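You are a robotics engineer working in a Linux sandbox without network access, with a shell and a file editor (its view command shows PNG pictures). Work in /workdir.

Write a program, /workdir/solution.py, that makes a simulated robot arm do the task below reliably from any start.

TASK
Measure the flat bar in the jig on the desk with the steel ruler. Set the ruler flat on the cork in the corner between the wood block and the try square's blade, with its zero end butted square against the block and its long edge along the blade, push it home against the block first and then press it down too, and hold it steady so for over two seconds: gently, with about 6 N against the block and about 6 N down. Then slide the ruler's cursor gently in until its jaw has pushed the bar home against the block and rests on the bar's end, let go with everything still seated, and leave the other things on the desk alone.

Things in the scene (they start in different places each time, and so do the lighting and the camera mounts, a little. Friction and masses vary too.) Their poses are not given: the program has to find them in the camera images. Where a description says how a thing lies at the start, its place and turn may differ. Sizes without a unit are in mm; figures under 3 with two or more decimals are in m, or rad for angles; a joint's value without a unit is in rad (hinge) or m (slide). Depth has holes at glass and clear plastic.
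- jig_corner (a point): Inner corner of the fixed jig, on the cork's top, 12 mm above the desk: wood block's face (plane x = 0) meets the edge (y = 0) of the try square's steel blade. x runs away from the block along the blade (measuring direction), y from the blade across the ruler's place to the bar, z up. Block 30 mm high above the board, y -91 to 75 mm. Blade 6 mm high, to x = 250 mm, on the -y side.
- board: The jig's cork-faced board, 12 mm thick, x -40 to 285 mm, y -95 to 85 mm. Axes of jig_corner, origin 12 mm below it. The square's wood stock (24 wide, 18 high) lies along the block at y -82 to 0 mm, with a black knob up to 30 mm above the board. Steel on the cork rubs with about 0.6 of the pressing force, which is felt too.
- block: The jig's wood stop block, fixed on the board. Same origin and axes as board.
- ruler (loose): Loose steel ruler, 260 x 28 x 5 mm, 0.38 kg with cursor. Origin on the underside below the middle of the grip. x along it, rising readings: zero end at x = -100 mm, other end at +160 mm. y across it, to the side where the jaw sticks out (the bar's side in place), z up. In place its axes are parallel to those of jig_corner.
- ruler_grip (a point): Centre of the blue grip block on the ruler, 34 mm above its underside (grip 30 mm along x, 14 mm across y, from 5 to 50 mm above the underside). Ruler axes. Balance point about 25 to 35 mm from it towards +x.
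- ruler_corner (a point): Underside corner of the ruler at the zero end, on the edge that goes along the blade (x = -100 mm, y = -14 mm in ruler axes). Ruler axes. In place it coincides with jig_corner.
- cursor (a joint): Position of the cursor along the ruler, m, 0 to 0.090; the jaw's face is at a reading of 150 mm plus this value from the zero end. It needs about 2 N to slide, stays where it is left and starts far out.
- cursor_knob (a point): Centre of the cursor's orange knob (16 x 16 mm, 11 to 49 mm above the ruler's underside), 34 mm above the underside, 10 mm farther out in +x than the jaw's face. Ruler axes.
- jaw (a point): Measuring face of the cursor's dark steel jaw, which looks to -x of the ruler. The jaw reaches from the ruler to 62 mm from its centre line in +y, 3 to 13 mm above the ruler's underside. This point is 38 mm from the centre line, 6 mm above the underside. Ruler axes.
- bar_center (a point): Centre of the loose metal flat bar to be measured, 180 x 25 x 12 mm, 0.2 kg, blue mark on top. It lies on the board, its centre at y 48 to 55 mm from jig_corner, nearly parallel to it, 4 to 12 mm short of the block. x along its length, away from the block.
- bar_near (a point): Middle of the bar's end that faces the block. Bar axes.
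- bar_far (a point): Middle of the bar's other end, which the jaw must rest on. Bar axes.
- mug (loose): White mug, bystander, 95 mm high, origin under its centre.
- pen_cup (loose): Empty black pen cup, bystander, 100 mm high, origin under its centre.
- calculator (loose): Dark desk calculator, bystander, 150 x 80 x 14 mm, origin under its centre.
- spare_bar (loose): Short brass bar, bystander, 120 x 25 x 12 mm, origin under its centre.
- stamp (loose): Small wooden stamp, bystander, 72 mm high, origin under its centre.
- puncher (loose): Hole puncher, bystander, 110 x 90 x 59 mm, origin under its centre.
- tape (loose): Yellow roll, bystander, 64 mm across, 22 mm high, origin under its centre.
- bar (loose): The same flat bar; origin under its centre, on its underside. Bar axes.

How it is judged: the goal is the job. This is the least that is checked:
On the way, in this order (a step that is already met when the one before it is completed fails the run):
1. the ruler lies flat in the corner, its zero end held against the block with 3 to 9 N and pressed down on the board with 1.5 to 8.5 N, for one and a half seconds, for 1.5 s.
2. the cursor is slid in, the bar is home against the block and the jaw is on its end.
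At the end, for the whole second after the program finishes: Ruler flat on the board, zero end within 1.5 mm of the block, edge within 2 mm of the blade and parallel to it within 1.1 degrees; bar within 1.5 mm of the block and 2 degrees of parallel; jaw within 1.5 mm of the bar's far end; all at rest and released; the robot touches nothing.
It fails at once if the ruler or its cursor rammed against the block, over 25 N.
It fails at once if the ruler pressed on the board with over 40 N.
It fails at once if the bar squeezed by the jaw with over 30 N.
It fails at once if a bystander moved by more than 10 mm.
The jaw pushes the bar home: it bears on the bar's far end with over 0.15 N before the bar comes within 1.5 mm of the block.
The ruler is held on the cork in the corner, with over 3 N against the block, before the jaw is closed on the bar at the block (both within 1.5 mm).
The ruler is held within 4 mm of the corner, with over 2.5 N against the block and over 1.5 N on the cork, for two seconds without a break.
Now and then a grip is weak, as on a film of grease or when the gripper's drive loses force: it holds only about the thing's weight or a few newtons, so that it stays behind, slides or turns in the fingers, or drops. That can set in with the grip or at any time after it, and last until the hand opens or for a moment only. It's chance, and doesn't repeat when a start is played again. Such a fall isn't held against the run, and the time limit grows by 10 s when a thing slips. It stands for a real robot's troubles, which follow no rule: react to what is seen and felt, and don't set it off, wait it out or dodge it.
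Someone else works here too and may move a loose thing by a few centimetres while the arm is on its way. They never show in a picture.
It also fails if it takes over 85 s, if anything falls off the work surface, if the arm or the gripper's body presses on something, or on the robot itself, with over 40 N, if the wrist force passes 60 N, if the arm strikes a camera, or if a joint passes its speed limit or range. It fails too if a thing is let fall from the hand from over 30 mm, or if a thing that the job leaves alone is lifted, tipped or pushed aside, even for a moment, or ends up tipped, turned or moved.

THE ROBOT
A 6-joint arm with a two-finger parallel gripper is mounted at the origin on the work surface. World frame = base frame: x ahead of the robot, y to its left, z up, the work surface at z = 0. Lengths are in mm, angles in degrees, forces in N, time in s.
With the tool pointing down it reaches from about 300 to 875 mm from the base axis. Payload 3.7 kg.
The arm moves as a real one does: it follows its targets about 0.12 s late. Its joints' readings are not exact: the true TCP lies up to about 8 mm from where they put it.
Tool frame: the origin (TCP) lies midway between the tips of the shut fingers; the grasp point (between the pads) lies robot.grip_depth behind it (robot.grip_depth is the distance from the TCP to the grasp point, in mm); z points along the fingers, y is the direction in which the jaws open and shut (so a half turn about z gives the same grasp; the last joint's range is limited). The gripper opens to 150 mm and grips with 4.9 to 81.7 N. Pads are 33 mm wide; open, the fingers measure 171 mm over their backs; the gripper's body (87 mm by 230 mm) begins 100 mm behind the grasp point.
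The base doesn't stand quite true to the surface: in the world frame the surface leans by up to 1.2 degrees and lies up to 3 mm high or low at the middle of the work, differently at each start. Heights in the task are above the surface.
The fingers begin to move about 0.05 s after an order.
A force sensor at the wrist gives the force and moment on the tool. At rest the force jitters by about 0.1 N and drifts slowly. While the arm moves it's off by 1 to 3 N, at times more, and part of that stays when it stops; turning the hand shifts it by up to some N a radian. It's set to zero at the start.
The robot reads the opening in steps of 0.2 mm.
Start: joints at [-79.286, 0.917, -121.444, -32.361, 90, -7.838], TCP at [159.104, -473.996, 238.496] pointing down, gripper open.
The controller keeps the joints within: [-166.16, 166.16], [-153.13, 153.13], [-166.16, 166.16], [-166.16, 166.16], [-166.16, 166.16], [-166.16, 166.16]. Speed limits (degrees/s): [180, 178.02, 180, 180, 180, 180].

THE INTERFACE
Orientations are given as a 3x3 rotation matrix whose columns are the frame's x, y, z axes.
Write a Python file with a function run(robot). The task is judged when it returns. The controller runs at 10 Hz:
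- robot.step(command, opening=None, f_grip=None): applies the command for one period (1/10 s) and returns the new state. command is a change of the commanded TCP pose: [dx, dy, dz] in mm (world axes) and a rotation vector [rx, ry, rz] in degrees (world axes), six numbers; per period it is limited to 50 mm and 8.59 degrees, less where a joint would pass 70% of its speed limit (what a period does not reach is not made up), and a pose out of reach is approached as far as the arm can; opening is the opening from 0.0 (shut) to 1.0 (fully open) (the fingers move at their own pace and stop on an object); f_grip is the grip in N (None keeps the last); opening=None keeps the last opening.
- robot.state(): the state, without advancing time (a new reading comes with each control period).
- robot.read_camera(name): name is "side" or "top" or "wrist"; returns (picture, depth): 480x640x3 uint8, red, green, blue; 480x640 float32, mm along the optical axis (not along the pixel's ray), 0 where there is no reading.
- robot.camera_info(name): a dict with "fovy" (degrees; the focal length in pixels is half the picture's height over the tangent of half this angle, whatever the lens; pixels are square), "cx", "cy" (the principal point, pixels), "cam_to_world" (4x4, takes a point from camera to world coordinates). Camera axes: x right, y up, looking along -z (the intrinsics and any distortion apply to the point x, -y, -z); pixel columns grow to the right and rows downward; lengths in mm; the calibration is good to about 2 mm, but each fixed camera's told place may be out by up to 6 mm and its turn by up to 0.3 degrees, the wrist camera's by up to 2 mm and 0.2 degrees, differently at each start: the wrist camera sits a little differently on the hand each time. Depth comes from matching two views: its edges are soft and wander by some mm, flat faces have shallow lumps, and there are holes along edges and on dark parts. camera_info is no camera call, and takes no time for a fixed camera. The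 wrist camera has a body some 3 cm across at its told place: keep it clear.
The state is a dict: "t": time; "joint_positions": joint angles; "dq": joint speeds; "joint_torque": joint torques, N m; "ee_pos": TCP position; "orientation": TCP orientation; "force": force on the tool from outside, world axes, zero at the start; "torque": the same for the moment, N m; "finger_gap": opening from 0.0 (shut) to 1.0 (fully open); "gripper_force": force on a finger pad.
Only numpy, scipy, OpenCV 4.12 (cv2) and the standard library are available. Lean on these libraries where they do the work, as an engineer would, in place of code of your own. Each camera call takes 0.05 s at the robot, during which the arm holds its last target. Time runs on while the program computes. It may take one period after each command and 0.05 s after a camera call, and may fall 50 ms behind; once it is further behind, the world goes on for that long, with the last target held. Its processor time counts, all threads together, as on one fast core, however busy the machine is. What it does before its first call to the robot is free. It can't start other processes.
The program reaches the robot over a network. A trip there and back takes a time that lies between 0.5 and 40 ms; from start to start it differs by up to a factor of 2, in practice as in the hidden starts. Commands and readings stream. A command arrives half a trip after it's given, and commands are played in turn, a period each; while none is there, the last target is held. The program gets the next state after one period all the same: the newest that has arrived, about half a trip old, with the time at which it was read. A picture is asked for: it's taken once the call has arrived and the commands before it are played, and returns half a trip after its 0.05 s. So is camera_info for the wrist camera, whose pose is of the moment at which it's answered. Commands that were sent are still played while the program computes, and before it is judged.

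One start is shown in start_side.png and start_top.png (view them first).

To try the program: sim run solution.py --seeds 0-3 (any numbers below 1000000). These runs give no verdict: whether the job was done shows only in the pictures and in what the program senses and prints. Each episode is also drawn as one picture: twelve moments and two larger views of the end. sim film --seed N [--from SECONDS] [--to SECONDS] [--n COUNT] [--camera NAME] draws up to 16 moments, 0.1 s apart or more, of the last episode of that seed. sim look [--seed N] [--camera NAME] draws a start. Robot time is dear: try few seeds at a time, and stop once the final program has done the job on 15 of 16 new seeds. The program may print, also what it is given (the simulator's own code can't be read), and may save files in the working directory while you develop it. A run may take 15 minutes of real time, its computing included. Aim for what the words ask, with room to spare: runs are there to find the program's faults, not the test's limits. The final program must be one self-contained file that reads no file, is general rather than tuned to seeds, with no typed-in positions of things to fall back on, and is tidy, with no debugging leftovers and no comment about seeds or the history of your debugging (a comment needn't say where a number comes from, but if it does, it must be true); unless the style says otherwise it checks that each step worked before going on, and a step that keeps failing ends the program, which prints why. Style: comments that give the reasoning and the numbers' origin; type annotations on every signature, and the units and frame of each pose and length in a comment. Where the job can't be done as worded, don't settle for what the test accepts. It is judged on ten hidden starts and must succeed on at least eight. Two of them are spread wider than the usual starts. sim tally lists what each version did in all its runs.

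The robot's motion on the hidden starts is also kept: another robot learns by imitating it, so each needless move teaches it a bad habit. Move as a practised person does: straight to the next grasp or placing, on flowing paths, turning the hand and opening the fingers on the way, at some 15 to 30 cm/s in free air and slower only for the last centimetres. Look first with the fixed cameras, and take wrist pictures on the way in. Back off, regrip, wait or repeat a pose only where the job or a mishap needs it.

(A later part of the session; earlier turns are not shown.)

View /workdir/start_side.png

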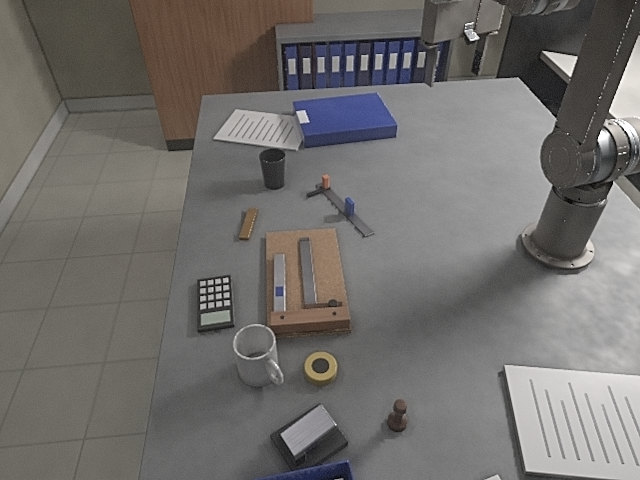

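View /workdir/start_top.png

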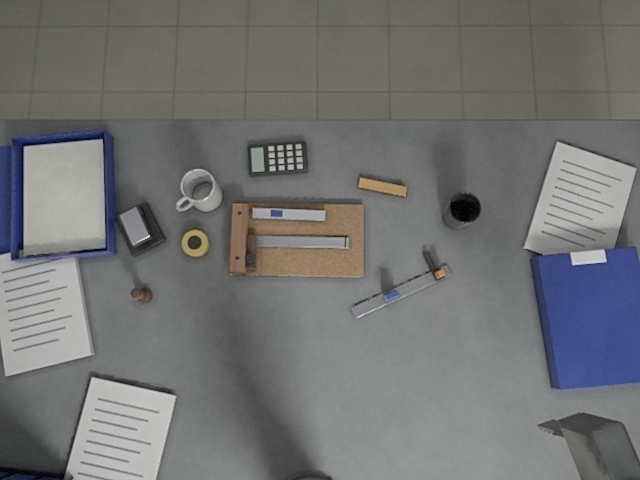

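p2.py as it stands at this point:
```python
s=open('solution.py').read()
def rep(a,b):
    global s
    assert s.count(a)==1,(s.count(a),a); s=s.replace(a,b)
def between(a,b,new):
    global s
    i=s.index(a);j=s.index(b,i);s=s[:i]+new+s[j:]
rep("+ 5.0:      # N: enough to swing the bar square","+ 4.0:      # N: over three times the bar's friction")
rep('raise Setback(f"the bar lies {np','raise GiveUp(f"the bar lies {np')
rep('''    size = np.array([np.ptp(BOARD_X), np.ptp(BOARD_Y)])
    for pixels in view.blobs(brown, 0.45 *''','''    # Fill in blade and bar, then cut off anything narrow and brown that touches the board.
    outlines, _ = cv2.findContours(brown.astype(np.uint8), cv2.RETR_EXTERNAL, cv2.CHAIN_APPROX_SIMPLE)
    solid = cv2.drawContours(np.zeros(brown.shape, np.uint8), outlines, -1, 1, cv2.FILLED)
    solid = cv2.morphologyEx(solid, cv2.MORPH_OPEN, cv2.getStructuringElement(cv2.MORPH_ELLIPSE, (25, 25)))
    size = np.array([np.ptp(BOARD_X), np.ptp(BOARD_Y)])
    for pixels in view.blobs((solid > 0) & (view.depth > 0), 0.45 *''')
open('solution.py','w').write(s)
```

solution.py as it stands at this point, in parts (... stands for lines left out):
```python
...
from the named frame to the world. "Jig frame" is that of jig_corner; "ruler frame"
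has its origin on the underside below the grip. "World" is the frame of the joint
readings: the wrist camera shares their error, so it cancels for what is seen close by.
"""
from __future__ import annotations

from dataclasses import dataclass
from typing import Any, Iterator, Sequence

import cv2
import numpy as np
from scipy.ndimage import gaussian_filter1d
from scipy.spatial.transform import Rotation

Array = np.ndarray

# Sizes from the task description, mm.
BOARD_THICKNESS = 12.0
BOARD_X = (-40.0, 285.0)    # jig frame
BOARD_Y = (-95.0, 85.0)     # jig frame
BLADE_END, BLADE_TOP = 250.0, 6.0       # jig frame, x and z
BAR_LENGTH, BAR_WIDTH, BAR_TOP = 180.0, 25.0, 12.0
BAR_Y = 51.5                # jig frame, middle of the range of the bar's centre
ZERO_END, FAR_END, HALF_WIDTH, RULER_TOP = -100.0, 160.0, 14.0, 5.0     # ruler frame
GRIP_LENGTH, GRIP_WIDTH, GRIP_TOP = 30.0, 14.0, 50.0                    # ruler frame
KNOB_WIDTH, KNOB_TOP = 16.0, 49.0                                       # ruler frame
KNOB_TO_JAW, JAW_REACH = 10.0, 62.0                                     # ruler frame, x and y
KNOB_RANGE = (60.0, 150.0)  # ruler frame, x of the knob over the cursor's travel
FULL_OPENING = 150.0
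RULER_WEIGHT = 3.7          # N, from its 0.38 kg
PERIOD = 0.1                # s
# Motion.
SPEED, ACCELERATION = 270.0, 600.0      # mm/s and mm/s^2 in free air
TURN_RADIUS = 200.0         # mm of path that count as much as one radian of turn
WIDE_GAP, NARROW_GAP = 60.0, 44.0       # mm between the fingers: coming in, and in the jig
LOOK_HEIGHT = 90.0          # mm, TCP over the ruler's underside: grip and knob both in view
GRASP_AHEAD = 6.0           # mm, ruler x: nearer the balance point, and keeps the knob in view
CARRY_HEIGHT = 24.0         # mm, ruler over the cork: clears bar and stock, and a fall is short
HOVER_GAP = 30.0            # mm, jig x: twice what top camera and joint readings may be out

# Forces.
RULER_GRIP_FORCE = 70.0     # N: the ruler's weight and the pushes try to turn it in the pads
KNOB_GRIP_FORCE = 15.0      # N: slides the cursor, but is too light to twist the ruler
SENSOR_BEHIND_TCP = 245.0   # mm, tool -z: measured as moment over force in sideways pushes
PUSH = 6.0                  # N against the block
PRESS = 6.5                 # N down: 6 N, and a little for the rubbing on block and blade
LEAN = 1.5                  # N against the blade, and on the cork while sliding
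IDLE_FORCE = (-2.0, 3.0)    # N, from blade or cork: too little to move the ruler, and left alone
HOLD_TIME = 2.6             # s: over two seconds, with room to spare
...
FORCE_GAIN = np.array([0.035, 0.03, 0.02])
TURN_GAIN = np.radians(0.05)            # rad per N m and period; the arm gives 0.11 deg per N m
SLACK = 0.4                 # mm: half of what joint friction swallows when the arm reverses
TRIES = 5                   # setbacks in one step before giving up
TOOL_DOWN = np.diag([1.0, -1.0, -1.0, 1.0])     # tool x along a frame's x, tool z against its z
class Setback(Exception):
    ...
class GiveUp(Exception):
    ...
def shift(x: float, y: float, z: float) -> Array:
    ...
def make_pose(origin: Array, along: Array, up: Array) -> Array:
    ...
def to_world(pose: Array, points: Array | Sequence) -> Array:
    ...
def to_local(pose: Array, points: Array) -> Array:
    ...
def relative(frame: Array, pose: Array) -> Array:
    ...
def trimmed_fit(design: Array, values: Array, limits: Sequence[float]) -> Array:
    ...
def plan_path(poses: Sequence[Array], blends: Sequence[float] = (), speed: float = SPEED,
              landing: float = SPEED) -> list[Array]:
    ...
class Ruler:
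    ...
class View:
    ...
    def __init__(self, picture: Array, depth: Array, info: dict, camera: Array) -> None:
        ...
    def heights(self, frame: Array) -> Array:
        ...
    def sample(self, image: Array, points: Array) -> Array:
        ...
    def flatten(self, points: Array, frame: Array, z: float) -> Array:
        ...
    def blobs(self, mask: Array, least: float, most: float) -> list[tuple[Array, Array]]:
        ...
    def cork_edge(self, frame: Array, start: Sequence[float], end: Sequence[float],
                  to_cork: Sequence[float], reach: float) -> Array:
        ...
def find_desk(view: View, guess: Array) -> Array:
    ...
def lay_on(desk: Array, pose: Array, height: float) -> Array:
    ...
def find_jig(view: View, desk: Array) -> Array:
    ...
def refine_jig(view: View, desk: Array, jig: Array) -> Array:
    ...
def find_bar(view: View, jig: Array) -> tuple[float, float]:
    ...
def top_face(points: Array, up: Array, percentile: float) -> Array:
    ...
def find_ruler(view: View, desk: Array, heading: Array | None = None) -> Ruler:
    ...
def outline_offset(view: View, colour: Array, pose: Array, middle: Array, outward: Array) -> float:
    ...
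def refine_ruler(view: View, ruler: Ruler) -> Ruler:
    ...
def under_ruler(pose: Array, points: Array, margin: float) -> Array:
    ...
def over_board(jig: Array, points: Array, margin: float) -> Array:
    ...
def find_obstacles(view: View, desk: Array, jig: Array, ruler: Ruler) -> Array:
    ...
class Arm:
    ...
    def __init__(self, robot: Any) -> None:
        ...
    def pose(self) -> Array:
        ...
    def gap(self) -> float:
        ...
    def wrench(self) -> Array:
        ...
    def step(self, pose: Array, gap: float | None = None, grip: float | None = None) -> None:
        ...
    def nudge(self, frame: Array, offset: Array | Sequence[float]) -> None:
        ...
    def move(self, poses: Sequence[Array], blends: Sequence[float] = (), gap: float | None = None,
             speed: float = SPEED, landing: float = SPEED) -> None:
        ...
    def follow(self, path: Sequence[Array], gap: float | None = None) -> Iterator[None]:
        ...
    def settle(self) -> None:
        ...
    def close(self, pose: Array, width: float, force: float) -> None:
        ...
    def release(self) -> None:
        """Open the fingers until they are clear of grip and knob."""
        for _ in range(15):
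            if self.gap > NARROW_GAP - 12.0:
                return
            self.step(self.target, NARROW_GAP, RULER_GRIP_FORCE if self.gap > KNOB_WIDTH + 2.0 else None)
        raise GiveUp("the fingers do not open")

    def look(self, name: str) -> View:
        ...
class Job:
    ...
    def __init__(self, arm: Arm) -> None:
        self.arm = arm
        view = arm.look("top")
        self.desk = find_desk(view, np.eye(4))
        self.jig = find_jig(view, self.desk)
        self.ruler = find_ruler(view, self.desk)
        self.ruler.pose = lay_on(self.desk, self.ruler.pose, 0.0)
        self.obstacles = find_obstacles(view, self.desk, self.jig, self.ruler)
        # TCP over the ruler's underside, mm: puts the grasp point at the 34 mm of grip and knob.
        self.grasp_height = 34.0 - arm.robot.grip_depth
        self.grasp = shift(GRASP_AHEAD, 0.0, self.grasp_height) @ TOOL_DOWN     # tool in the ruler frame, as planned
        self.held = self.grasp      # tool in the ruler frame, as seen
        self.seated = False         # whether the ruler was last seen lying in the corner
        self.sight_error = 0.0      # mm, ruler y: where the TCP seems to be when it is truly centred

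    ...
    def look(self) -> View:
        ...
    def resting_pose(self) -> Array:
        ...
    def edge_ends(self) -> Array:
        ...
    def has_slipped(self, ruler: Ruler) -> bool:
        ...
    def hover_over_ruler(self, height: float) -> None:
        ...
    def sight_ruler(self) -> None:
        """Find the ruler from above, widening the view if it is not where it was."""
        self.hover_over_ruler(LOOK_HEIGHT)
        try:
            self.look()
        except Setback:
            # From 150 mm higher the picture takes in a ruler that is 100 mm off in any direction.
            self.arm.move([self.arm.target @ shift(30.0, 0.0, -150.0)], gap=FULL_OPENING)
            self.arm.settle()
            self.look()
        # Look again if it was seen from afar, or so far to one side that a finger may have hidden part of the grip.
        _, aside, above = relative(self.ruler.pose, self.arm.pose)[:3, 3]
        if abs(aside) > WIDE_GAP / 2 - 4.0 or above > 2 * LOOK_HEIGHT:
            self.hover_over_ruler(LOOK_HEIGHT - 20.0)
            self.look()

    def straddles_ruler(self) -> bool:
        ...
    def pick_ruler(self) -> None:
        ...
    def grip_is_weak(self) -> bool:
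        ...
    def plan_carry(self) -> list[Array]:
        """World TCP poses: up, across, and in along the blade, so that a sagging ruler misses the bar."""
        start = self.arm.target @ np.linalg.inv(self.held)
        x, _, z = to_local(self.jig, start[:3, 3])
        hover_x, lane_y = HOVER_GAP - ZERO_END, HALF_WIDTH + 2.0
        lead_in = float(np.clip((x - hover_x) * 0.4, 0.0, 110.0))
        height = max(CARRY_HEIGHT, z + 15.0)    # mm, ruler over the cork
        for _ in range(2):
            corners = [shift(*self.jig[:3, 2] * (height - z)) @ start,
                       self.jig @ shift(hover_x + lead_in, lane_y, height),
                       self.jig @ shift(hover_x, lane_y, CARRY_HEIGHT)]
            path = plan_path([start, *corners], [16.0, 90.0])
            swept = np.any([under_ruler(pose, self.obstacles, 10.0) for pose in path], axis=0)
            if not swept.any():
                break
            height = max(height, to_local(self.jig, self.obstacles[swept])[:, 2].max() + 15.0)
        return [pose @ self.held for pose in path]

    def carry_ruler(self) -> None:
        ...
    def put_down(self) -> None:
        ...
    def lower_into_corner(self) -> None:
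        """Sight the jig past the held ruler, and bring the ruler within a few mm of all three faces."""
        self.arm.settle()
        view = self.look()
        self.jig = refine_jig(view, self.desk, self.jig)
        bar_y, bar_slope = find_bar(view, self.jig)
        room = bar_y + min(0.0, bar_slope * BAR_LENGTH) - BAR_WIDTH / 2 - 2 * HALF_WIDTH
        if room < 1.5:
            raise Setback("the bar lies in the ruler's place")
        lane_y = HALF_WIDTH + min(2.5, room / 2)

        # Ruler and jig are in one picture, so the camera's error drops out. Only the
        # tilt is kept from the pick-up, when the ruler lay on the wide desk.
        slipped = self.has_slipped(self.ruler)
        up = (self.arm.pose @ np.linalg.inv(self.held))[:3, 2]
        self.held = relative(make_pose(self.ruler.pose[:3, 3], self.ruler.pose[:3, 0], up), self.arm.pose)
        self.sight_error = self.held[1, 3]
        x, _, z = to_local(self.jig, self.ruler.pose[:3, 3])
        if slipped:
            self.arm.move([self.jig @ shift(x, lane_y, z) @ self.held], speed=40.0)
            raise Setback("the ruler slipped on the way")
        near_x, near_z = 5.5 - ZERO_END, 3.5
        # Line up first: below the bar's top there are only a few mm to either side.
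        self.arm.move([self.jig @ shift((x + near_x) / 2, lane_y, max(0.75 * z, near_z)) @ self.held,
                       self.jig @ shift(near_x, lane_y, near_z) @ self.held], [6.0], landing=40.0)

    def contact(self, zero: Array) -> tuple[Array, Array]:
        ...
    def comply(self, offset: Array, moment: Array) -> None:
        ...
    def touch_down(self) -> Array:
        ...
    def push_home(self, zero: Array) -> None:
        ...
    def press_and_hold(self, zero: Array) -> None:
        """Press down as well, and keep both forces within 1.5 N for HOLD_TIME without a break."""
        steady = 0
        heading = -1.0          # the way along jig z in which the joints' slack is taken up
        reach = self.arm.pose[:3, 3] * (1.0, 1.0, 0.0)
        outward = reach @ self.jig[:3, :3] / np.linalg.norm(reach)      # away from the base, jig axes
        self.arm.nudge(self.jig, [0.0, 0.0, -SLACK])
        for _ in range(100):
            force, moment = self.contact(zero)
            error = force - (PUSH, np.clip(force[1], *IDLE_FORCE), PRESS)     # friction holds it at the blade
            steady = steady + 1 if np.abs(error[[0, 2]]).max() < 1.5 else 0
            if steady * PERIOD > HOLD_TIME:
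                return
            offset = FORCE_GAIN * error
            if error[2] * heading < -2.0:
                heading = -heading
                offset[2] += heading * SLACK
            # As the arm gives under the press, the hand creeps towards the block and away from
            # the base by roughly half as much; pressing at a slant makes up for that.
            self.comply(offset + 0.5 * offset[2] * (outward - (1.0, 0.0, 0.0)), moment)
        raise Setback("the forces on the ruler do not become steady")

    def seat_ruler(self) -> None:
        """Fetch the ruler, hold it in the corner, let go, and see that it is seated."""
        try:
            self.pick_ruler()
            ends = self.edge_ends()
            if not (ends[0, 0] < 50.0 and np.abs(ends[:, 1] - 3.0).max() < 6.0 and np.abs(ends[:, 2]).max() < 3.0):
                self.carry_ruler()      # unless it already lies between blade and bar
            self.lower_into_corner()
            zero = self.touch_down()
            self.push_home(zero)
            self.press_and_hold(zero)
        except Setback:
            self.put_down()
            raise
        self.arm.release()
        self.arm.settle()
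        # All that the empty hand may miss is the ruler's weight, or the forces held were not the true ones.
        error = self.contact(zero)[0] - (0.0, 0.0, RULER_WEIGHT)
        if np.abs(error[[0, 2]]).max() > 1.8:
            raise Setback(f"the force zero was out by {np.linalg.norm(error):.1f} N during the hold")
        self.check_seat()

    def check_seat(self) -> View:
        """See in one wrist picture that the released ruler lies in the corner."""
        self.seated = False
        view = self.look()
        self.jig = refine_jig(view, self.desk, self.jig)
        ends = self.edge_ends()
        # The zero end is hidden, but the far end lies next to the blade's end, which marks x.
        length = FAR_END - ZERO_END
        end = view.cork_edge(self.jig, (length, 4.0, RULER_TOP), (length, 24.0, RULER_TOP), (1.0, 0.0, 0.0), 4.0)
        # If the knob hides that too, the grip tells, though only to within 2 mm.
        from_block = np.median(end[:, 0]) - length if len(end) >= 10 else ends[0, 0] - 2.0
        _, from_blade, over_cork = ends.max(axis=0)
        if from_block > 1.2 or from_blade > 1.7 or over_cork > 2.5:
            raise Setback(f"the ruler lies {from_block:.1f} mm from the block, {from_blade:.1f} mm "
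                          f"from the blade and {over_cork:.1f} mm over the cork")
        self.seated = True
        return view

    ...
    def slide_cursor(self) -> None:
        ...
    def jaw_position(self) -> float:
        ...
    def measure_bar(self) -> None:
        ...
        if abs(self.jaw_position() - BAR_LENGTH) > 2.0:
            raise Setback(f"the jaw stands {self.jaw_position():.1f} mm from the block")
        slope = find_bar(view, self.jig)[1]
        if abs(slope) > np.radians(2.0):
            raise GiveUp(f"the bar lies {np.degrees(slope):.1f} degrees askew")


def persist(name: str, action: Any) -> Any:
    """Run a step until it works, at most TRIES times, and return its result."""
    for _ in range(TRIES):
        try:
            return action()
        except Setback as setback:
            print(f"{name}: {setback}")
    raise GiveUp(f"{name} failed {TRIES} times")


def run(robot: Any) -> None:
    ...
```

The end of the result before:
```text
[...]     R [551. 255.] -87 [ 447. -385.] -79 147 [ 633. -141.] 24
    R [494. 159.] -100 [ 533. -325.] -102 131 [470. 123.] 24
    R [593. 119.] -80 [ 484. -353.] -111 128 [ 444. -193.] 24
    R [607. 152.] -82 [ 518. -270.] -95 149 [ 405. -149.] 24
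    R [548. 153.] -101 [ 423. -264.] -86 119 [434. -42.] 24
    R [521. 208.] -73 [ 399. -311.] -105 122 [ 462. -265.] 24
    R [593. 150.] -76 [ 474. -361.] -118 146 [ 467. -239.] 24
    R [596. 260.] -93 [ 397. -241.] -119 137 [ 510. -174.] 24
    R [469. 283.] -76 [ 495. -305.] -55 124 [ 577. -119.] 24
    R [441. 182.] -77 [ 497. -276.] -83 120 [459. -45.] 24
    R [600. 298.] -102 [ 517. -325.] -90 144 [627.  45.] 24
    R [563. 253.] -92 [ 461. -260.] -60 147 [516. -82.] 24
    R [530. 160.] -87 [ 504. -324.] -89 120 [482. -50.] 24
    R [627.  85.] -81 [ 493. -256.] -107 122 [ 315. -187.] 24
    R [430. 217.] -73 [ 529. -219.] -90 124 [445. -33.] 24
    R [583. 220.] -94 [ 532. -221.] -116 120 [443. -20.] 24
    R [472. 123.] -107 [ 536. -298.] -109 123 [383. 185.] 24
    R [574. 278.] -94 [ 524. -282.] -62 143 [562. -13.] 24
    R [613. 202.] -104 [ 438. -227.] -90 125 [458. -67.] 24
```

```bash
cd /workdir; (cat solution.py; cat hooks.py) > dev.py; (sim run dev.py --seeds 115-116; for s in 124 134 137; do sim run dev.py --seeds $s; done) | grep -v -e drawn -e push_home
```

```text
seed 115: ran (24.5 s)
  peaks (forces smoothed over 0.04 s; joint_speed as a share of its limit): {'wrist_N': 8.49, 'joint_speed': 0.38}
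  printed:
    key 376134
     look t2.4 [7.11 1.84 1.08] yaw -1.9 knob 137.3 z -0.2 pitch -0.00
     inhand t4.1 [-0.21 -0.84  0.06] yaw,pitch [0.08 0.12]
     inhand t6.5 [-0.21 -0.71  0.16] yaw,pitch [0.14 0.1 ]
     survey t16.6 [  1.35  -0.04  -0.04 261.35  -0.16  -0.04] end 0 jaw 229.7 bar [52.7   0.28]
     survey t23.1 [  1.24  -0.25   0.23 261.24  -0.33   0.23] end 260.07 jaw 180.4 bar [53.87 -0.05]
    Done: the jaw rests on the bar, 180 mm from the block.
      press_and_hold 45 max [7.39 1.65 6.83] last [ 5.6  -1.99  5.54] [ 6.29 -1.1   6.83] corner [ 0.88 -0.17 -0.04] pitch -0.04
       free [-0.29 -0.19  3.64]
      slide_cursor 39 max [ 7.44 -0.12  3.15] min [-0.21 -2.7  -2.75]
seed 116: ran (23.46 s)
  peaks (forces smoothed over 0.04 s; joint_speed as a share of its limit): {'wrist_N': 7.85, 'joint_speed': 0.31}
  printed:
    key 399002
     look t2.5 [13.32 15.42  8.88] yaw -3.5 knob 142.9 z -0.2 pitch -0.02
     inhand t4.2 [-0.41 -2.97  0.07] yaw,pitch [0.41 0.1 ]
     inhand t7.1 [-0.41 -2.86 -0.03] yaw,pitch [0.34 0.19]
     survey t15.5 [  1.25  -0.63  -0.1  261.25  -0.01  -0.1 ] end 0 jaw 234.0 bar [50.97  0.38]
     survey t22.1 [  1.27  -1.11   0.05 261.27  -0.44   0.05] end 259.93 jaw 180.2 bar [51.69  0.04]
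    Done: the jaw rests on the bar, 180 mm from the block.
      press_and_hold 38 max [7.16 0.79 7.2 ] last [ 5.51 -2.04  5.74] [ 6.56 -1.15  7.2 ] corner [ 0.88 -0.39 -0.03] pitch -0.03
       free [-0.05  0.08  3.53]
      slide_cursor 40 max [6.95 5.02 4.6 ] min [-1.06  0.08 -2.09]
2 run
seed 124: ran (24.62 s)
  peaks (forces smoothed over 0.04 s; joint_speed as a share of its limit): {'wrist_N': 7.38, 'joint_speed': 0.24}
  printed:
    key 430385
     look t2.6 [ 4.51 -3.63 -7.2 ] yaw 0.5 knob 143.5 z -0.0 pitch -0.04
     inhand t4.3 [-0.23 -1.39  0.15] yaw,pitch [-0.03 -0.  ]
     inhand t6.3 [-0.11 -1.48 -0.  ] yaw,pitch [-0.06  0.07]
     survey t16.4 [  0.5   -0.05  -0.02 260.5    0.47  -0.02] end 0 jaw 234.6 bar [54.29  0.25]
     survey t23.2 [  0.29  -0.88  -0.06 260.29  -0.08  -0.06] end 259.84 jaw 180.1 bar [54.95 -0.01]
    Done: the jaw rests on the bar, 180 mm from the block.
      press_and_hold 48 max [7.1  0.24 6.84] last [ 5.72 -3.3   6.02] [ 6.48 -1.69  6.84] corner [ 0.08 -0.26  0.25] pitch -0.11
       free [ 0.29 -0.11  3.94]
      slide_cursor 42 max [6.82 2.18 6.13] min [-0.7  -2.36 -1.57]
1 run
seed 134: ran (23.33 s)
  peaks (forces smoothed over 0.04 s; joint_speed as a share of its limit): {'wrist_N': 7.31, 'joint_speed': 0.28}; upsets: ['ruler was moved 31 mm at 1.6 s']
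  printed:
    key 405486
     look t2.6 [ 17.12 -20.39  12.08] yaw 0.0 knob 114.5 z -0.1 pitch -0.03
     inhand t4.3 [-0.06 -2.86  0.05] yaw,pitch [0.41 0.2 ]
     inhand t6.3 [ 0.09 -2.73  0.17] yaw,pitch [0.32 0.19]
     survey t15.9 [  1.03  -0.46  -0.03 261.03   0.15  -0.03] end 259.53 jaw 205.3 bar [52.39  0.61]
     survey t21.9 [  0.91  -0.3    0.26 260.91  -0.54   0.26] end 260.08 jaw 180.0 bar [54.37 -0.03]
    Done: the jaw rests on the bar, 180 mm from the block.
      press_and_hold 47 max [6.95 1.38 6.74] last [ 5.22 -2.01  5.54] [ 6.28 -1.42  6.74] corner [ 0.47 -0.1  -0.1 ] pitch -0.01
       free [0.02 0.15 3.43]
      slide_cursor 35 max [6.26 5.78 3.92] min [-1.01 -0.08 -2.13]
1 run
seed 137: ran (26.0 s)
  peaks (forces smoothed over 0.04 s; joint_speed as a share of its limit): {'wrist_N': 12.78, 'joint_speed': 0.29}; upsets: ['ruler was moved 26 mm at 1.3 s']
  printed:
    key 362302
     look t2.6 [ 3.69 32.26  5.17] yaw 1.1 knob 116.1 z -0.1 pitch 0.13
     look t3.4 [-0.19  3.39  0.24] yaw -1.4 knob 116.3 z -0.0 pitch 0.04
     inhand t4.8 [-0.08 -1.99 -0.26] yaw,pitch [ 0.17 -0.04]
     inhand t7.0 [-0.09 -1.56 -0.26] yaw,pitch [ 0.11 -0.08]
     survey t18.4 [ -0.8   -0.2    0.06 259.2    0.11   0.06] end 259.58 jaw 205.5 bar [50.46 -0.86]
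     survey t24.6 [ -0.61  -1.18   0.04 259.38   0.61   0.04] end 259.92 jaw 180.0 bar [47.67  0.08]
    Done: the jaw rests on the bar, 180 mm from the block.
      press_and_hold 63 max [ 8.73  1.5  12.01] last [6.05 0.47 6.02] [7.04 1.5  6.63] corner [-0.83 -1.07  0.01] pitch -0.01
       free [-0.27  0.23  3.38]
      slide_cursor 37 max [6.79 0.38 8.65] min [-0.52 -3.07 -3.39]
1 run
```

```bash
cd /workdir; cat p1.py - > p2.py <<'E'
rep("NARROW_GAP, RULER_GRIP_FORCE if self.gap > KNOB_WIDTH + 2.0 else None)","NARROW_GAP)")
rep("twice what top camera and joint readings may be out","more than top camera and joint readings together may be out")
rep("import Any, Iterator","import Any, Callable, Iterator")
rep("action: Any) -> Any","action: Callable[[], Any]) -> Any")
rep("# Sizes from the task description, mm.","# Figures from the task description; sizes in mm.")
rep("# mm, jig x: more than","# mm, zero end to block: more than")
rep('''            if steady * PERIOD > HOLD_TIME:
''','''            if steady * PERIOD > HOLD_TIME:
                print(f"Held the ruler with {force[0]:.1f} N against the block and {force[2]:.1f} N down.")
''')
rep('''        near_x, near_z = 5.5 - ZERO_END, 3.5
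''','''        near_x, near_z = 5.5 - ZERO_END, 3.5    # mm, ruler origin in the jig frame: the rest is felt
''')
rep('''        room = bar_y''','''        # mm, jig y: what the ruler has to spare between blade and bar.
        room = bar_y''')
rep("min(2.5, room / 2)\n","min(2.5, room / 2)    # mm, jig y of the ruler's centre line\n")
rep("HALF_WIDTH + 2.0\n","HALF_WIDTH + 2.0     # mm, ruler origin in the jig frame\n")
rep("0.0, 110.0))\n","0.0, 110.0))   # mm, last leg along jig x\n")
rep('''        ends = self.edge_ends()
        # The zero''','''        ends = self.edge_ends()
        # The zero''')
rep('''        self.arm = arm
        view''','''        """Find desk, jig, ruler and obstacles with the top camera."""
        self.arm = arm
        view''')
rep('''        if room < 1.5:''','''        if room < 1.5:''')
rep("takes in a ruler that is 100 mm off in any direction","takes in a ruler that is some 100 mm off")
open('solution.py','w').write(s)
E
python3 p2.py; python3 -m pyflakes solution.py 2>&1|head; awk 'length>120{print FILENAME": "FNR}' solution.py; sed -n '/^class Job/,$p' solution.py; sim run solution.py --seeds 200-215 | grep -v printed
```

```text
class Job:
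    """The steps of the task, and what is known of the scene (world poses, mm)."""

    def __init__(self, arm: Arm) -> None:
        """Find desk, jig, ruler and obstacles with the top camera."""
        self.arm = arm
        view = arm.look("top")
        self.desk = find_desk(view, np.eye(4))
        self.jig = find_jig(view, self.desk)
        self.ruler = find_ruler(view, self.desk)
        self.ruler.pose = lay_on(self.desk, self.ruler.pose, 0.0)
        self.obstacles = find_obstacles(view, self.desk, self.jig, self.ruler)
        # TCP over the ruler's underside, mm: puts the grasp point at the 34 mm of grip and knob.
        self.grasp_height = 34.0 - arm.robot.grip_depth
        self.grasp = shift(GRASP_AHEAD, 0.0, self.grasp_height) @ TOOL_DOWN     # tool in the ruler frame, as planned
        self.held = self.grasp      # tool in the ruler frame, as seen
        self.seated = False         # whether the ruler was last seen lying in the corner
        self.sight_error = 0.0      # mm, ruler y: where the TCP seems to be when it is truly centred

    # ---- seeing

    def look(self) -> View:
        """Take a wrist picture with the arm at rest, and update desk and ruler."""
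        view = self.arm.look("wrist")
        self.desk = find_desk(view, self.desk)
        self.jig = lay_on(self.desk, self.jig, BOARD_THICKNESS)
        self.ruler = refine_ruler(view, find_ruler(view, self.desk, self.arm.pose[:3, 0]))
        return view

    def resting_pose(self) -> Array:
        """World pose of the lying ruler; if it is about level, the wide desk gives its tilt best."""
        on_desk = relative(self.desk, self.ruler.pose)
        level = abs(on_desk[2, 0]) < np.radians(1.5)
        return lay_on(self.desk, self.ruler.pose, on_desk[2, 3]) if level else self.ruler.pose

    def edge_ends(self) -> Array:
        """Both ends of the ruler's lower edge on the blade's side, zero end first; jig frame, mm."""
        ends = [[ZERO_END, -HALF_WIDTH, 0.0], [FAR_END, -HALF_WIDTH, 0.0]]
        return to_local(self.jig, to_world(self.resting_pose(), ends))

    def has_slipped(self, ruler: Ruler) -> bool:
        """Whether the ruler just seen has moved in the hand by more than the camera's scatter."""
        change = relative(ruler.pose, self.arm.pose) @ np.linalg.inv(self.held)
        return abs(change[2, 0]) > np.radians(1.5) or np.hypot(change[0, 3], change[2, 3]) > 3.5

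    # ---- picking up

    def hover_over_ruler(self, height: float) -> None:
        """Bring the open hand `height` mm over the ruler's underside, rising first if it is low."""
        level = lay_on(self.desk, self.ruler.pose, to_local(self.desk, self.ruler.pose[:3, 3])[2])
        goal = level @ shift(GRASP_AHEAD, 0.0, height) @ TOOL_DOWN
        rise = goal[2, 3] - self.arm.target[2, 3]
        if rise > 10.0:
            self.arm.move([shift(0.0, 0.0, rise) @ self.arm.target, goal], [30.0], WIDE_GAP)
        else:
            # Curving in from above keeps the fingers over the 100 mm of the tallest bystander.
            self.arm.move([shift(0.0, 0.0, -rise / 2) @ goal, goal], [100.0], WIDE_GAP)
        self.arm.settle()

    def sight_ruler(self) -> None:
        """Find the ruler from above, widening the view if it is not where it was."""
        self.hover_over_ruler(LOOK_HEIGHT)
        try:
            self.look()
        except Setback:
            # From 150 mm higher the picture takes in a ruler that is some 100 mm off.
            self.arm.move([self.arm.target @ shift(30.0, 0.0, -150.0)], gap=FULL_OPENING)
            self.arm.settle()
            self.look()
        # Look again if it was seen from afar, or so far to one side that a finger may have hidden part of the grip.
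        _, aside, above = relative(self.ruler.pose, self.arm.pose)[:3, 3]
        if abs(aside) > WIDE_GAP / 2 - 4.0 or above > 2 * LOOK_HEIGHT:
            self.hover_over_ruler(LOOK_HEIGHT - 20.0)
            self.look()

    def straddles_ruler(self) -> bool:
        """Whether the open fingers are already down on both sides of the ruler, as after a slip."""
        if to_local(self.desk, self.arm.pose[:3, 3])[2] > LOOK_HEIGHT - 15.0:
            return False
        self.arm.settle()
        try:
            self.look()
        except Setback:
            return False
        tool = relative(self.ruler.pose, self.arm.pose)
        return abs(tool[1, 3]) < 8.0 and abs(tool[1, 0]) < np.radians(10.0)

    def pick_ruler(self) -> None:
        """Grip the ruler by its grip block, wherever it lies."""
        self.arm.release()
        if not self.straddles_ruler():
            self.sight_ruler()
        resting = self.resting_pose()
        goal = resting @ shift(0.0, self.sight_error, 0.0) @ self.grasp
        # Line up while the fingertips are still above the grip.
        above = float(np.clip(self.arm.target[2, 3] - goal[2, 3], 0.0, 42.0))
        self.arm.move([goal @ shift(0.0, 0.0, -above), goal], [28.0], NARROW_GAP, landing=80.0)
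        self.arm.close(goal, GRIP_WIDTH, RULER_GRIP_FORCE)
        if self.grip_is_weak():
            raise Setback("the gripper does not reach its force")
        self.held = relative(resting, self.arm.pose)

    def grip_is_weak(self) -> bool:
        """Whether the pads press on the ruler with clearly less than the force ordered, or have lost it."""
        return self.arm.state["gripper_force"] < 0.85 * RULER_GRIP_FORCE or self.arm.gap < GRIP_WIDTH - 4.0

    # ---- carrying

    def plan_carry(self) -> list[Array]:
        """World TCP poses: up, across, and in along the blade, so that a sagging ruler misses the bar."""
        start = self.arm.target @ np.linalg.inv(self.held)
        x, _, z = to_local(self.jig, start[:3, 3])
        hover_x, lane_y = HOVER_GAP - ZERO_END, HALF_WIDTH + 2.0     # mm, ruler origin in the jig frame
        lead_in = float(np.clip((x - hover_x) * 0.4, 0.0, 110.0))   # mm, last leg along jig x
        height = max(CARRY_HEIGHT, z + 15.0)    # mm, ruler over the cork
        for _ in range(2):
            corners = [shift(*self.jig[:3, 2] * (height - z)) @ start,
                       self.jig @ shift(hover_x + lead_in, lane_y, height),
                       self.jig @ shift(hover_x, lane_y, CARRY_HEIGHT)]
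            path = plan_path([start, *corners], [16.0, 90.0])
            swept = np.any([under_ruler(pose, self.obstacles, 10.0) for pose in path], axis=0)
            if not swept.any():
                break
            height = max(height, to_local(self.jig, self.obstacles[swept])[:, 2].max() + 15.0)
        return [pose @ self.held for pose in path]

    def carry_ruler(self) -> None:
        """Carry the ruler to over its place, checking as it leaves the desk that it comes along."""
        start = self.arm.target
        checked = False
        trail = [start @ np.linalg.inv(self.held)] * 3      # world poses of the ruler
        for _ in self.arm.follow(self.plan_carry()):
            carried = self.arm.pose @ np.linalg.inv(self.held)
            trail.append(carried)
            if self.arm.gap < GRIP_WIDTH - 4.0:
                # It began to fall some periods before the fingers shut.
                self.ruler.pose = lay_on(self.desk, trail[-4], BOARD_THICKNESS)
                raise Setback("the ruler slid out of the fingers")
            if not checked and self.arm.pose[2, 3] - start[2, 3] > 6.0:
                checked = True
                view = self.arm.look("wrist")   # ruler and camera move as one: no need to stop
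                if self.has_slipped(refine_ruler(view, find_ruler(view, self.desk, carried[:3, 0]))):
                    raise Setback("the ruler slipped as it was lifted")
            # Once over the board, the ruler's own place is the best one to put it down in.
            if self.grip_is_weak() and not over_board(self.jig, to_world(carried, [ZERO_END, 0.0, 0.0]), 40.0):
                raise Setback("the grip went weak")

    def put_down(self) -> None:
        """After a setback, lower whatever is still in the hand until it lies, and let go."""
        arm = self.arm
        if abs(arm.gap - GRIP_WIDTH) < 4.0:
            arm.settle()
            free = arm.state["force"][2]
            floor = BOARD_THICKNESS if over_board(self.jig, arm.pose[:3, 3], 0.0) else 0.0
            # A tilted ruler lands on one end; a light grip then lets it swing flat.
            for grip, limit in ((RULER_GRIP_FORCE, 4.0), (8.0, 9.0)):
                arm.step(arm.target, grip=grip)
                while arm.state["force"][2] - free < limit:
                    left = to_local(self.desk, arm.target[:3, 3])[2] - self.held[2, 3] - floor
                    if left < 1.5:
                        break
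                    arm.nudge(self.desk, [0.0, 0.0, -np.clip(left / 4, 0.7, 2.5)])
            self.ruler.pose = lay_on(self.desk, arm.pose @ np.linalg.inv(self.held), floor)
        arm.release()

    # ---- seating

    def lower_into_corner(self) -> None:
        """Sight the jig past the held ruler, and bring the ruler within a few mm of all three faces."""
        self.arm.settle()
        view = self.look()
        self.jig = refine_jig(view, self.desk, self.jig)
        bar_y, bar_slope = find_bar(view, self.jig)
        # mm, jig y: what the ruler has to spare between blade and bar.
        room = bar_y + min(0.0, bar_slope * BAR_LENGTH) - BAR_WIDTH / 2 - 2 * HALF_WIDTH
        if room < 1.5:
            raise Setback("the bar lies in the ruler's place")
        lane_y = HALF_WIDTH + min(2.5, room / 2)    # mm, jig y of the ruler's centre line

        # Ruler and jig are in one picture, so the camera's error drops out. Only the
        # tilt is kept from the pick-up, when the ruler lay on the wide desk.
        slipped = self.has_slipped(self.ruler)
        up = (self.arm.pose @ np.linalg.inv(self.held))[:3, 2]
        self.held = relative(make_pose(self.ruler.pose[:3, 3], self.ruler.pose[:3, 0], up), self.arm.pose)
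        self.sight_error = self.held[1, 3]
        x, _, z = to_local(self.jig, self.ruler.pose[:3, 3])
        if slipped:
            self.arm.move([self.jig @ shift(x, lane_y, z) @ self.held], speed=40.0)
            raise Setback("the ruler slipped on the way")
        near_x, near_z = 5.5 - ZERO_END, 3.5    # mm, ruler origin in the jig frame: the rest is felt
        # Line up first: below the bar's top there are only a few mm to either side.
        self.arm.move([self.jig @ shift((x + near_x) / 2, lane_y, max(0.75 * z, near_z)) @ self.held,
                       self.jig @ shift(near_x, lane_y, near_z) @ self.held], [6.0], landing=40.0)

    def contact(self, zero: Array) -> tuple[Array, Array]:
        """Force (N) on the held ruler and moment (N m) about its origin, jig axes; `zero` is the free reading."""
        force, moment = (self.arm.wrench - zero).reshape(2, 3) @ self.jig[:3, :3]
        sensor = to_world(self.held, [0.0, 0.0, -SENSOR_BEHIND_TCP]) / 1000.0   # m, ruler frame
        return force, moment + np.cross(sensor, force)

    def comply(self, offset: Array, moment: Array) -> None:
        """Move the held ruler by an offset (mm, jig axes), turning with the moment so that it lies flat and square."""
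        turn = np.eye(4)
        turn[:3, :3] = Rotation.from_rotvec(TURN_GAIN * moment * (0.0, 1.0, 1.0)).as_matrix()
        turned = self.arm.target @ relative(self.held, turn @ self.held)
        self.arm.step(shift(*self.jig[:3, :3] @ np.clip(offset, -0.5, 0.5)) @ turned)
        corner = to_local(self.jig, to_world(self.arm.pose @ np.linalg.inv(self.held), [ZERO_END, -HALF_WIDTH, 0.0]))
        if corner.min() < -3.5:     # mm: the hand is further into the corner than the ruler can be
            raise Setback("the ruler slides in the fingers")
        if self.grip_is_weak():
            raise Setback("the grip went weak")

    def touch_down(self) -> Array:
        """Sink until the cork bears on the ruler; return the sensor's reading with the ruler in the air."""
        readings = []
        for count in range(45):
            self.comply(np.array([0.0, 0.0, -0.3 if count < 7 else -0.2]), np.zeros(3))
            readings.append(self.arm.wrench)
            if count < 7 and readings[-1][2] - readings[0][2] > 6.0:
                raise Setback("the ruler met the cork too early")
            if count >= 7:
                # The sensor creeps for a second after a fast move, so the zero is taken as late
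                # as can be: just before the last two periods, in which the touch may have begun.
                zero = np.median(readings[-7:-2], axis=0)
                if self.contact(zero)[0][2] > 1.3:
                    return zero
        raise Setback("the ruler does not reach the cork")

    def push_home(self, zero: Array) -> None:
        """Slide the ruler lightly over the cork to the blade and the block, and build up the push."""
        touched = np.array([False, False, True])
        self.arm.nudge(self.jig, [0.0, 0.0, SLACK])
        for _ in range(80):
            force, moment = self.contact(zero)
            rub = 0.6 * max(force[2], 0.0)
            touched[:2] |= force[:2] > rub + 1.0
            # Between none and all of the rubbing is still in the reading: allow for half.
            error = force - (PUSH + rub / 2, LEAN + rub / 2, LEAN)
            if touched.all() and abs(error[0]) < 1.0 and force[0] > rub + PUSH / 2:
                return
            self.comply(np.where(touched, FORCE_GAIN * error, [-0.35, -0.25, 0.0]), moment)
        raise Setback("the ruler does not come home against the block")

    def press_and_hold(self, zero: Array) -> None:
        """Press down as well, and keep both forces within 1.5 N for HOLD_TIME without a break."""
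        steady = 0
        heading = -1.0          # the way along jig z in which the joints' slack is taken up
        reach = self.arm.pose[:3, 3] * (1.0, 1.0, 0.0)
        outward = reach @ self.jig[:3, :3] / np.linalg.norm(reach)      # away from the base, jig axes
        self.arm.nudge(self.jig, [0.0, 0.0, -SLACK])
        for _ in range(100):
            force, moment = self.contact(zero)
            error = force - (PUSH, np.clip(force[1], *IDLE_FORCE), PRESS)     # friction holds it at the blade
            steady = steady + 1 if np.abs(error[[0, 2]]).max() < 1.5 else 0
            if steady * PERIOD > HOLD_TIME:
                print(f"Held the ruler with {force[0]:.1f} N against the block and {force[2]:.1f} N down.")
                return
            offset = FORCE_GAIN * error
            if error[2] * heading < -2.0:
                heading = -heading
                offset[2] += heading * SLACK
            # As the arm gives under the press, the hand creeps towards the block and away from
            # the base by roughly half as much; pressing at a slant makes up for that.
            self.comply(offset + 0.5 * offset[2] * (outward - (1.0, 0.0, 0.0)), moment)
        raise Setback("the forces on the ruler do not become steady")

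    def seat_ruler(self) -> None:
        """Fetch the ruler, hold it in the corner, let go, and see that it is seated."""
        try:
            self.pick_ruler()
            ends = self.edge_ends()
            if not (ends[0, 0] < 50.0 and np.abs(ends[:, 1] - 3.0).max() < 6.0 and np.abs(ends[:, 2]).max() < 3.0):
                self.carry_ruler()      # unless it already lies between blade and bar
            self.lower_into_corner()
            zero = self.touch_down()
            self.push_home(zero)
            self.press_and_hold(zero)
        except Setback:
            self.put_down()
            raise
        self.arm.release()
        self.arm.settle()
        # All that the empty hand may miss is the ruler's weight, or the forces held were not the true ones.
        error = self.contact(zero)[0] - (0.0, 0.0, RULER_WEIGHT)
        if np.abs(error[[0, 2]]).max() > 1.8:
            raise Setback(f"the force zero was out by {np.linalg.norm(error):.1f} N during the hold")
        self.check_seat()

    def check_seat(self) -> View:
        """See in one wrist picture that the released ruler lies in the corner."""
        self.seated = False
        view = self.look()
        self.jig = refine_jig(view, self.desk, self.jig)
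        ends = self.edge_ends()
        # The zero end is hidden, but the far end lies next to the blade's end, which marks x.
        length = FAR_END - ZERO_END
        end = view.cork_edge(self.jig, (length, 4.0, RULER_TOP), (length, 24.0, RULER_TOP), (1.0, 0.0, 0.0), 4.0)
        # If the knob hides that too, the grip tells, though only to within 2 mm.
        from_block = np.median(end[:, 0]) - length if len(end) >= 10 else ends[0, 0] - 2.0
        _, from_blade, over_cork = ends.max(axis=0)
        if from_block > 1.2 or from_blade > 1.7 or over_cork > 2.5:
            raise Setback(f"the ruler lies {from_block:.1f} mm from the block, {from_blade:.1f} mm "
                          f"from the blade and {over_cork:.1f} mm over the cork")
        self.seated = True
        return view

    # ---- measuring

    def slide_cursor(self) -> None:
        """Take the knob and slide it in until the bar is felt to stop against the block."""
        arm = self.arm
        # A hair towards the blade, so that the closing fingers cannot draw the ruler off it.
        goal = self.resting_pose() @ shift(self.ruler.knob, self.sight_error - 0.3, self.grasp_height) @ TOOL_DOWN
        # The open fingers pass on both sides of grip and knob, above bar and jaw.
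        arm.move([goal], gap=NARROW_GAP - 10.0, landing=80.0)
        arm.step(goal, 0.0, KNOB_GRIP_FORCE)
        zero = arm.wrench       # the pads have not reached the knob yet
        arm.close(goal, KNOB_WIDTH, KNOB_GRIP_FORCE)
        left = self.jaw_position() - BAR_LENGTH     # mm to go
        pace = 0.0              # mm per period
        sliding = [2.0]         # N: the cursor's nominal friction, then what is felt on the way
        while left > -5.0:
            force = (arm.wrench - zero)[:3] @ self.jig[:3, :3]
            if force[0] > 12.0 and left > 2.5:
                raise Setback(f"the cursor sticks {left:.1f} mm early")
            if left > 2.5:
                sliding.append(force[0])
            elif force[0] > np.median(sliding[-5:]) + 4.0:      # N: over three times the bar's friction
                return
            # The jaw meets the bar in the last 12 mm, the bar meets the block at the very end.
            pace = min(pace + 0.6, float(np.clip(0.2 * left, 0.25, 3.5)))
            _, sideways, up = FORCE_GAIN * (force - np.clip(force, *IDLE_FORCE))
            arm.nudge(self.jig, [-pace, sideways, up])
            left -= pace
        raise Setback("the knob slides in the fingers")

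    def jaw_position(self) -> float:
        """Jig x (mm) of the jaw's face, as last seen."""
        return to_local(self.jig, to_world(self.ruler.pose, [self.ruler.knob - KNOB_TO_JAW, 0.0, 0.0]))[0]

    def measure_bar(self) -> None:
        """Close the cursor on the bar, withdraw, and see that everything is seated."""
        if not self.seated:
            self.seat_ruler()
        try:
            self.slide_cursor()
        except Setback:
            self.arm.release()
            self.arm.move([self.jig @ shift(-ZERO_END + 20.0, HALF_WIDTH, 2 * self.grasp_height) @ TOOL_DOWN])
            self.arm.settle()
            self.check_seat()
            raise
        self.arm.release()
        # From here the camera sees ruler and bar between the fingers.
        self.arm.move([self.jig @ shift(145.0, HALF_WIDTH, LOOK_HEIGHT) @ TOOL_DOWN], gap=100.0)
        self.arm.settle()
        view = self.check_seat()
        # With the bar between them, a jaw at the bar's length from the block leaves no gap at either end.
        if abs(self.jaw_position() - BAR_LENGTH) > 2.0:
            raise Setback(f"the jaw stands {self.jaw_position():.1f} mm from the block")
        slope = find_bar(view, self.jig)[1]
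        if abs(slope) > np.radians(2.0):
            raise GiveUp(f"the bar lies {np.degrees(slope):.1f} degrees askew")


def persist(name: str, action: Callable[[], Any]) -> Any:
    """Run a step until it works, at most TRIES times, and return its result."""
    for _ in range(TRIES):
        try:
            return action()
        except Setback as setback:
            print(f"{name}: {setback}")
    raise GiveUp(f"{name} failed {TRIES} times")


def run(robot: Any) -> None:
    """Do the job, or print why it was given up."""
    cv2.setNumThreads(1)    # the time of all threads counts
    arm = Arm(robot)
    try:
        job = persist("finding jig and ruler", lambda: Job(arm))
        persist("seating the ruler", job.seat_ruler)
        persist("measuring the bar", job.measure_bar)
        print(f"Done: the jaw rests on the bar, {job.jaw_position():.0f} mm from the block.")
    except GiveUp as reason:
        print(f"Stopped: {reason}.")
seed 200: ran (23.44 s)
  peaks (forces smoothed over 0.04 s; joint_speed as a share of its limit): {'wrist_N': 12.78, 'joint_speed': 0.23}
    Held the ruler with 6.0 N against the block and 6.6 N down.
    Done: the jaw rests on the bar, 180 mm from the block.
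seed 201: ran (24.81 s)
  peaks (forces smoothed over 0.04 s; joint_speed as a share of its limit): {'wrist_N': 8.16, 'joint_speed': 0.27}
    Held the ruler with 5.8 N against the block and 6.1 N down.
    Done: the jaw rests on the bar, 180 mm from the block.
seed 202: ran (23.52 s)
  peaks (forces smoothed over 0.04 s; joint_speed as a share of its limit): {'wrist_N': 13.12, 'joint_speed': 0.33}
    Held the ruler with 5.8 N against the block and 7.2 N down.
    Done: the jaw rests on the bar, 181 mm from the block.
seed 203: ran (23.41 s)
  peaks (forces smoothed over 0.04 s; joint_speed as a share of its limit): {'wrist_N': 8.12, 'joint_speed': 0.34}; upsets: ['ruler was moved 23 mm at 1.7 s']
    Held the ruler with 5.4 N against the block and 6.3 N down.
    Done: the jaw rests on the bar, 180 mm from the block.
seed 204: ran (23.15 s)
  peaks (forces smoothed over 0.04 s; joint_speed as a share of its limit): {'wrist_N': 8.19, 'joint_speed': 0.32}
    Held the ruler with 6.1 N against the block and 6.8 N down.
    Done: the jaw rests on the bar, 181 mm from the block.
seed 205: ran (24.82 s)
  peaks (forces smoothed over 0.04 s; joint_speed as a share of its limit): {'wrist_N': 8.39, 'joint_speed': 0.26}; upsets: ['ruler was moved 21 mm at 1.7 s']
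    Held the ruler with 6.1 N against the block and 6.3 N down.
    Done: the jaw rests on the bar, 181 mm from the block.
seed 206: ran (22.46 s)
  peaks (forces smoothed over 0.04 s; joint_speed as a share of its limit): {'wrist_N': 9.47, 'joint_speed': 0.39}; upsets: ['ruler was moved 22 mm at 1.8 s']
    Held the ruler with 6.0 N against the block and 6.4 N down.
    Done: the jaw rests on the bar, 180 mm from the block.
seed 207: ran (63.44 s)
  peaks (forces smoothed over 0.04 s; joint_speed as a share of its limit): {'wrist_N': 10.13, 'joint_speed': 0.2}; upsets: ['ruler was moved 16 mm at 0.9 s']
    Held the ruler with 6.1 N against the block and 6.5 N down.
    seating the ruler: the ruler lies -0.0 mm from the block, 2.3 mm from the blade and -0.1 mm over the cork
    Held the ruler with 6.0 N against the block and 5.5 N down.
    seating the ruler: the ruler lies -0.2 mm from the block, 2.2 mm from the blade and 0.0 mm over the cork
    Held the ruler with 5.7 N against the block and 7.3 N down.
    seating the ruler: the ruler lies -0.2 mm from the block, 2.5 mm from the blade and -0.1 mm over the cork
    Held the ruler with 5.1 N against the block and 6.9 N down.
    seating the ruler: the ruler lies -0.0 mm from the block, 2.4 mm from the blade and -0.1 mm over the cork
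    Held the ruler with 5.6 N against the block and 5.6 N down.
    seating the ruler: the ruler lies -0.2 mm from the block, 1.9 mm from the blade and -0.1 mm over the cork
    Stopped: seating the ruler failed 5 times.
seed 208: ran (21.82 s)
  peaks (forces smoothed over 0.04 s; joint_speed as a share of its limit): {'wrist_N': 9.02, 'joint_speed': 0.33}
    Held the ruler with 6.2 N against the block and 7.0 N down.
    Done: the jaw rests on the bar, 181 mm from the block.
seed 209: ran (22.96 s)
  peaks (forces smoothed over 0.04 s; joint_speed as a share of its limit): {'wrist_N': 7.99, 'joint_speed': 0.27}
    Held the ruler with 6.0 N against the block and 6.7 N down.
    Done: the jaw rests on the bar, 181 mm from the block.
seed 210: ran (23.23 s)
  peaks (forces smoothed over 0.04 s; joint_speed as a share of its limit): {'wrist_N': 7.94, 'joint_speed': 0.27}; upsets: ['ruler was moved 23 mm at 1.4 s']
    Held the ruler with 5.7 N against the block and 6.6 N down.
    Done: the jaw rests on the bar, 180 mm from the block.
seed 211: ran (24.01 s)
  peaks (forces smoothed over 0.04 s; joint_speed as a share of its limit): {'wrist_N': 8.16, 'joint_speed': 0.28}; upsets: ['ruler was moved 22 mm at 1.8 s']
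    Held the ruler with 6.2 N against the block and 6.9 N down.
    Done: the jaw rests on the bar, 181 mm from the block.
seed 212: ran (25.68 s)
  peaks (forces smoothed over 0.04 s; joint_speed as a share of its limit): {'wrist_N': 9.1, 'joint_speed': 0.24}
    seating the ruler: the grip went weak
    Held the ruler with 5.8 N against the block and 6.9 N down.
    Done: the jaw rests on the bar, 181 mm from the block.
seed 213: ran (24.01 s)
  peaks (forces smoothed over 0.04 s; joint_speed as a share of its limit): {'wrist_N': 7.89, 'joint_speed': 0.36}
    Held the ruler with 5.8 N against the block and 6.4 N down.
    Done: the jaw rests on the bar, 180 mm from the block.
seed 214: ran (22.02 s)
  peaks (forces smoothed over 0.04 s; joint_speed as a share of its limit): {'wrist_N': 7.66, 'joint_speed': 0.27}; upsets: ['ruler was moved 24 mm at 1.1 s']
    Held the ruler with 6.0 N against the block and 6.6 N down.
    Done: the jaw rests on the bar, 181 mm from the block.
seed 215: ran (22.3 s)
  peaks (forces smoothed over 0.04 s; joint_speed as a share of its limit): {'wrist_N': 8.04, 'joint_speed': 0.25}; upsets: ['ruler was moved 25 mm at 1.2 s']
    Held the ruler with 5.9 N against the block and 6.8 N down.
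    Done: the jaw rests on the bar, 180 mm from the block.
seed 200 drawn, picture: /workdir/pics/film_104_200.png
seed 201 drawn, picture: /workdir/pics/film_104_201.png
seed 202 drawn, picture: /workdir/pics/film_104_202.png
seed 203 drawn, picture: /workdir/pics/film_104_203.png
seed 204 drawn, picture: /workdir/pics/film_104_204.png
seed 205 drawn, picture: /workdir/pics/film_104_205.png
seed 206 drawn, picture: /workdir/pics/film_104_206.png
seed 207 drawn, picture: /workdir/pics/film_104_207.png
seed 208 drawn, picture: /workdir/pics/film_104_208.png
seed 209 drawn, picture: /workdir/pics/film_104_209.png
seed 210 drawn, picture: /workdir/pics/film_104_210.png
seed 211 drawn, picture: /workdir/pics/film_104_211.png
seed 212 drawn, picture: /workdir/pics/film_104_212.png
seed 213 drawn, picture: /workdir/pics/film_104_213.png
seed 214 drawn, picture: /workdir/pics/film_104_214.png
seed 215 drawn, picture: /workdir/pics/film_104_215.png
16 run
```

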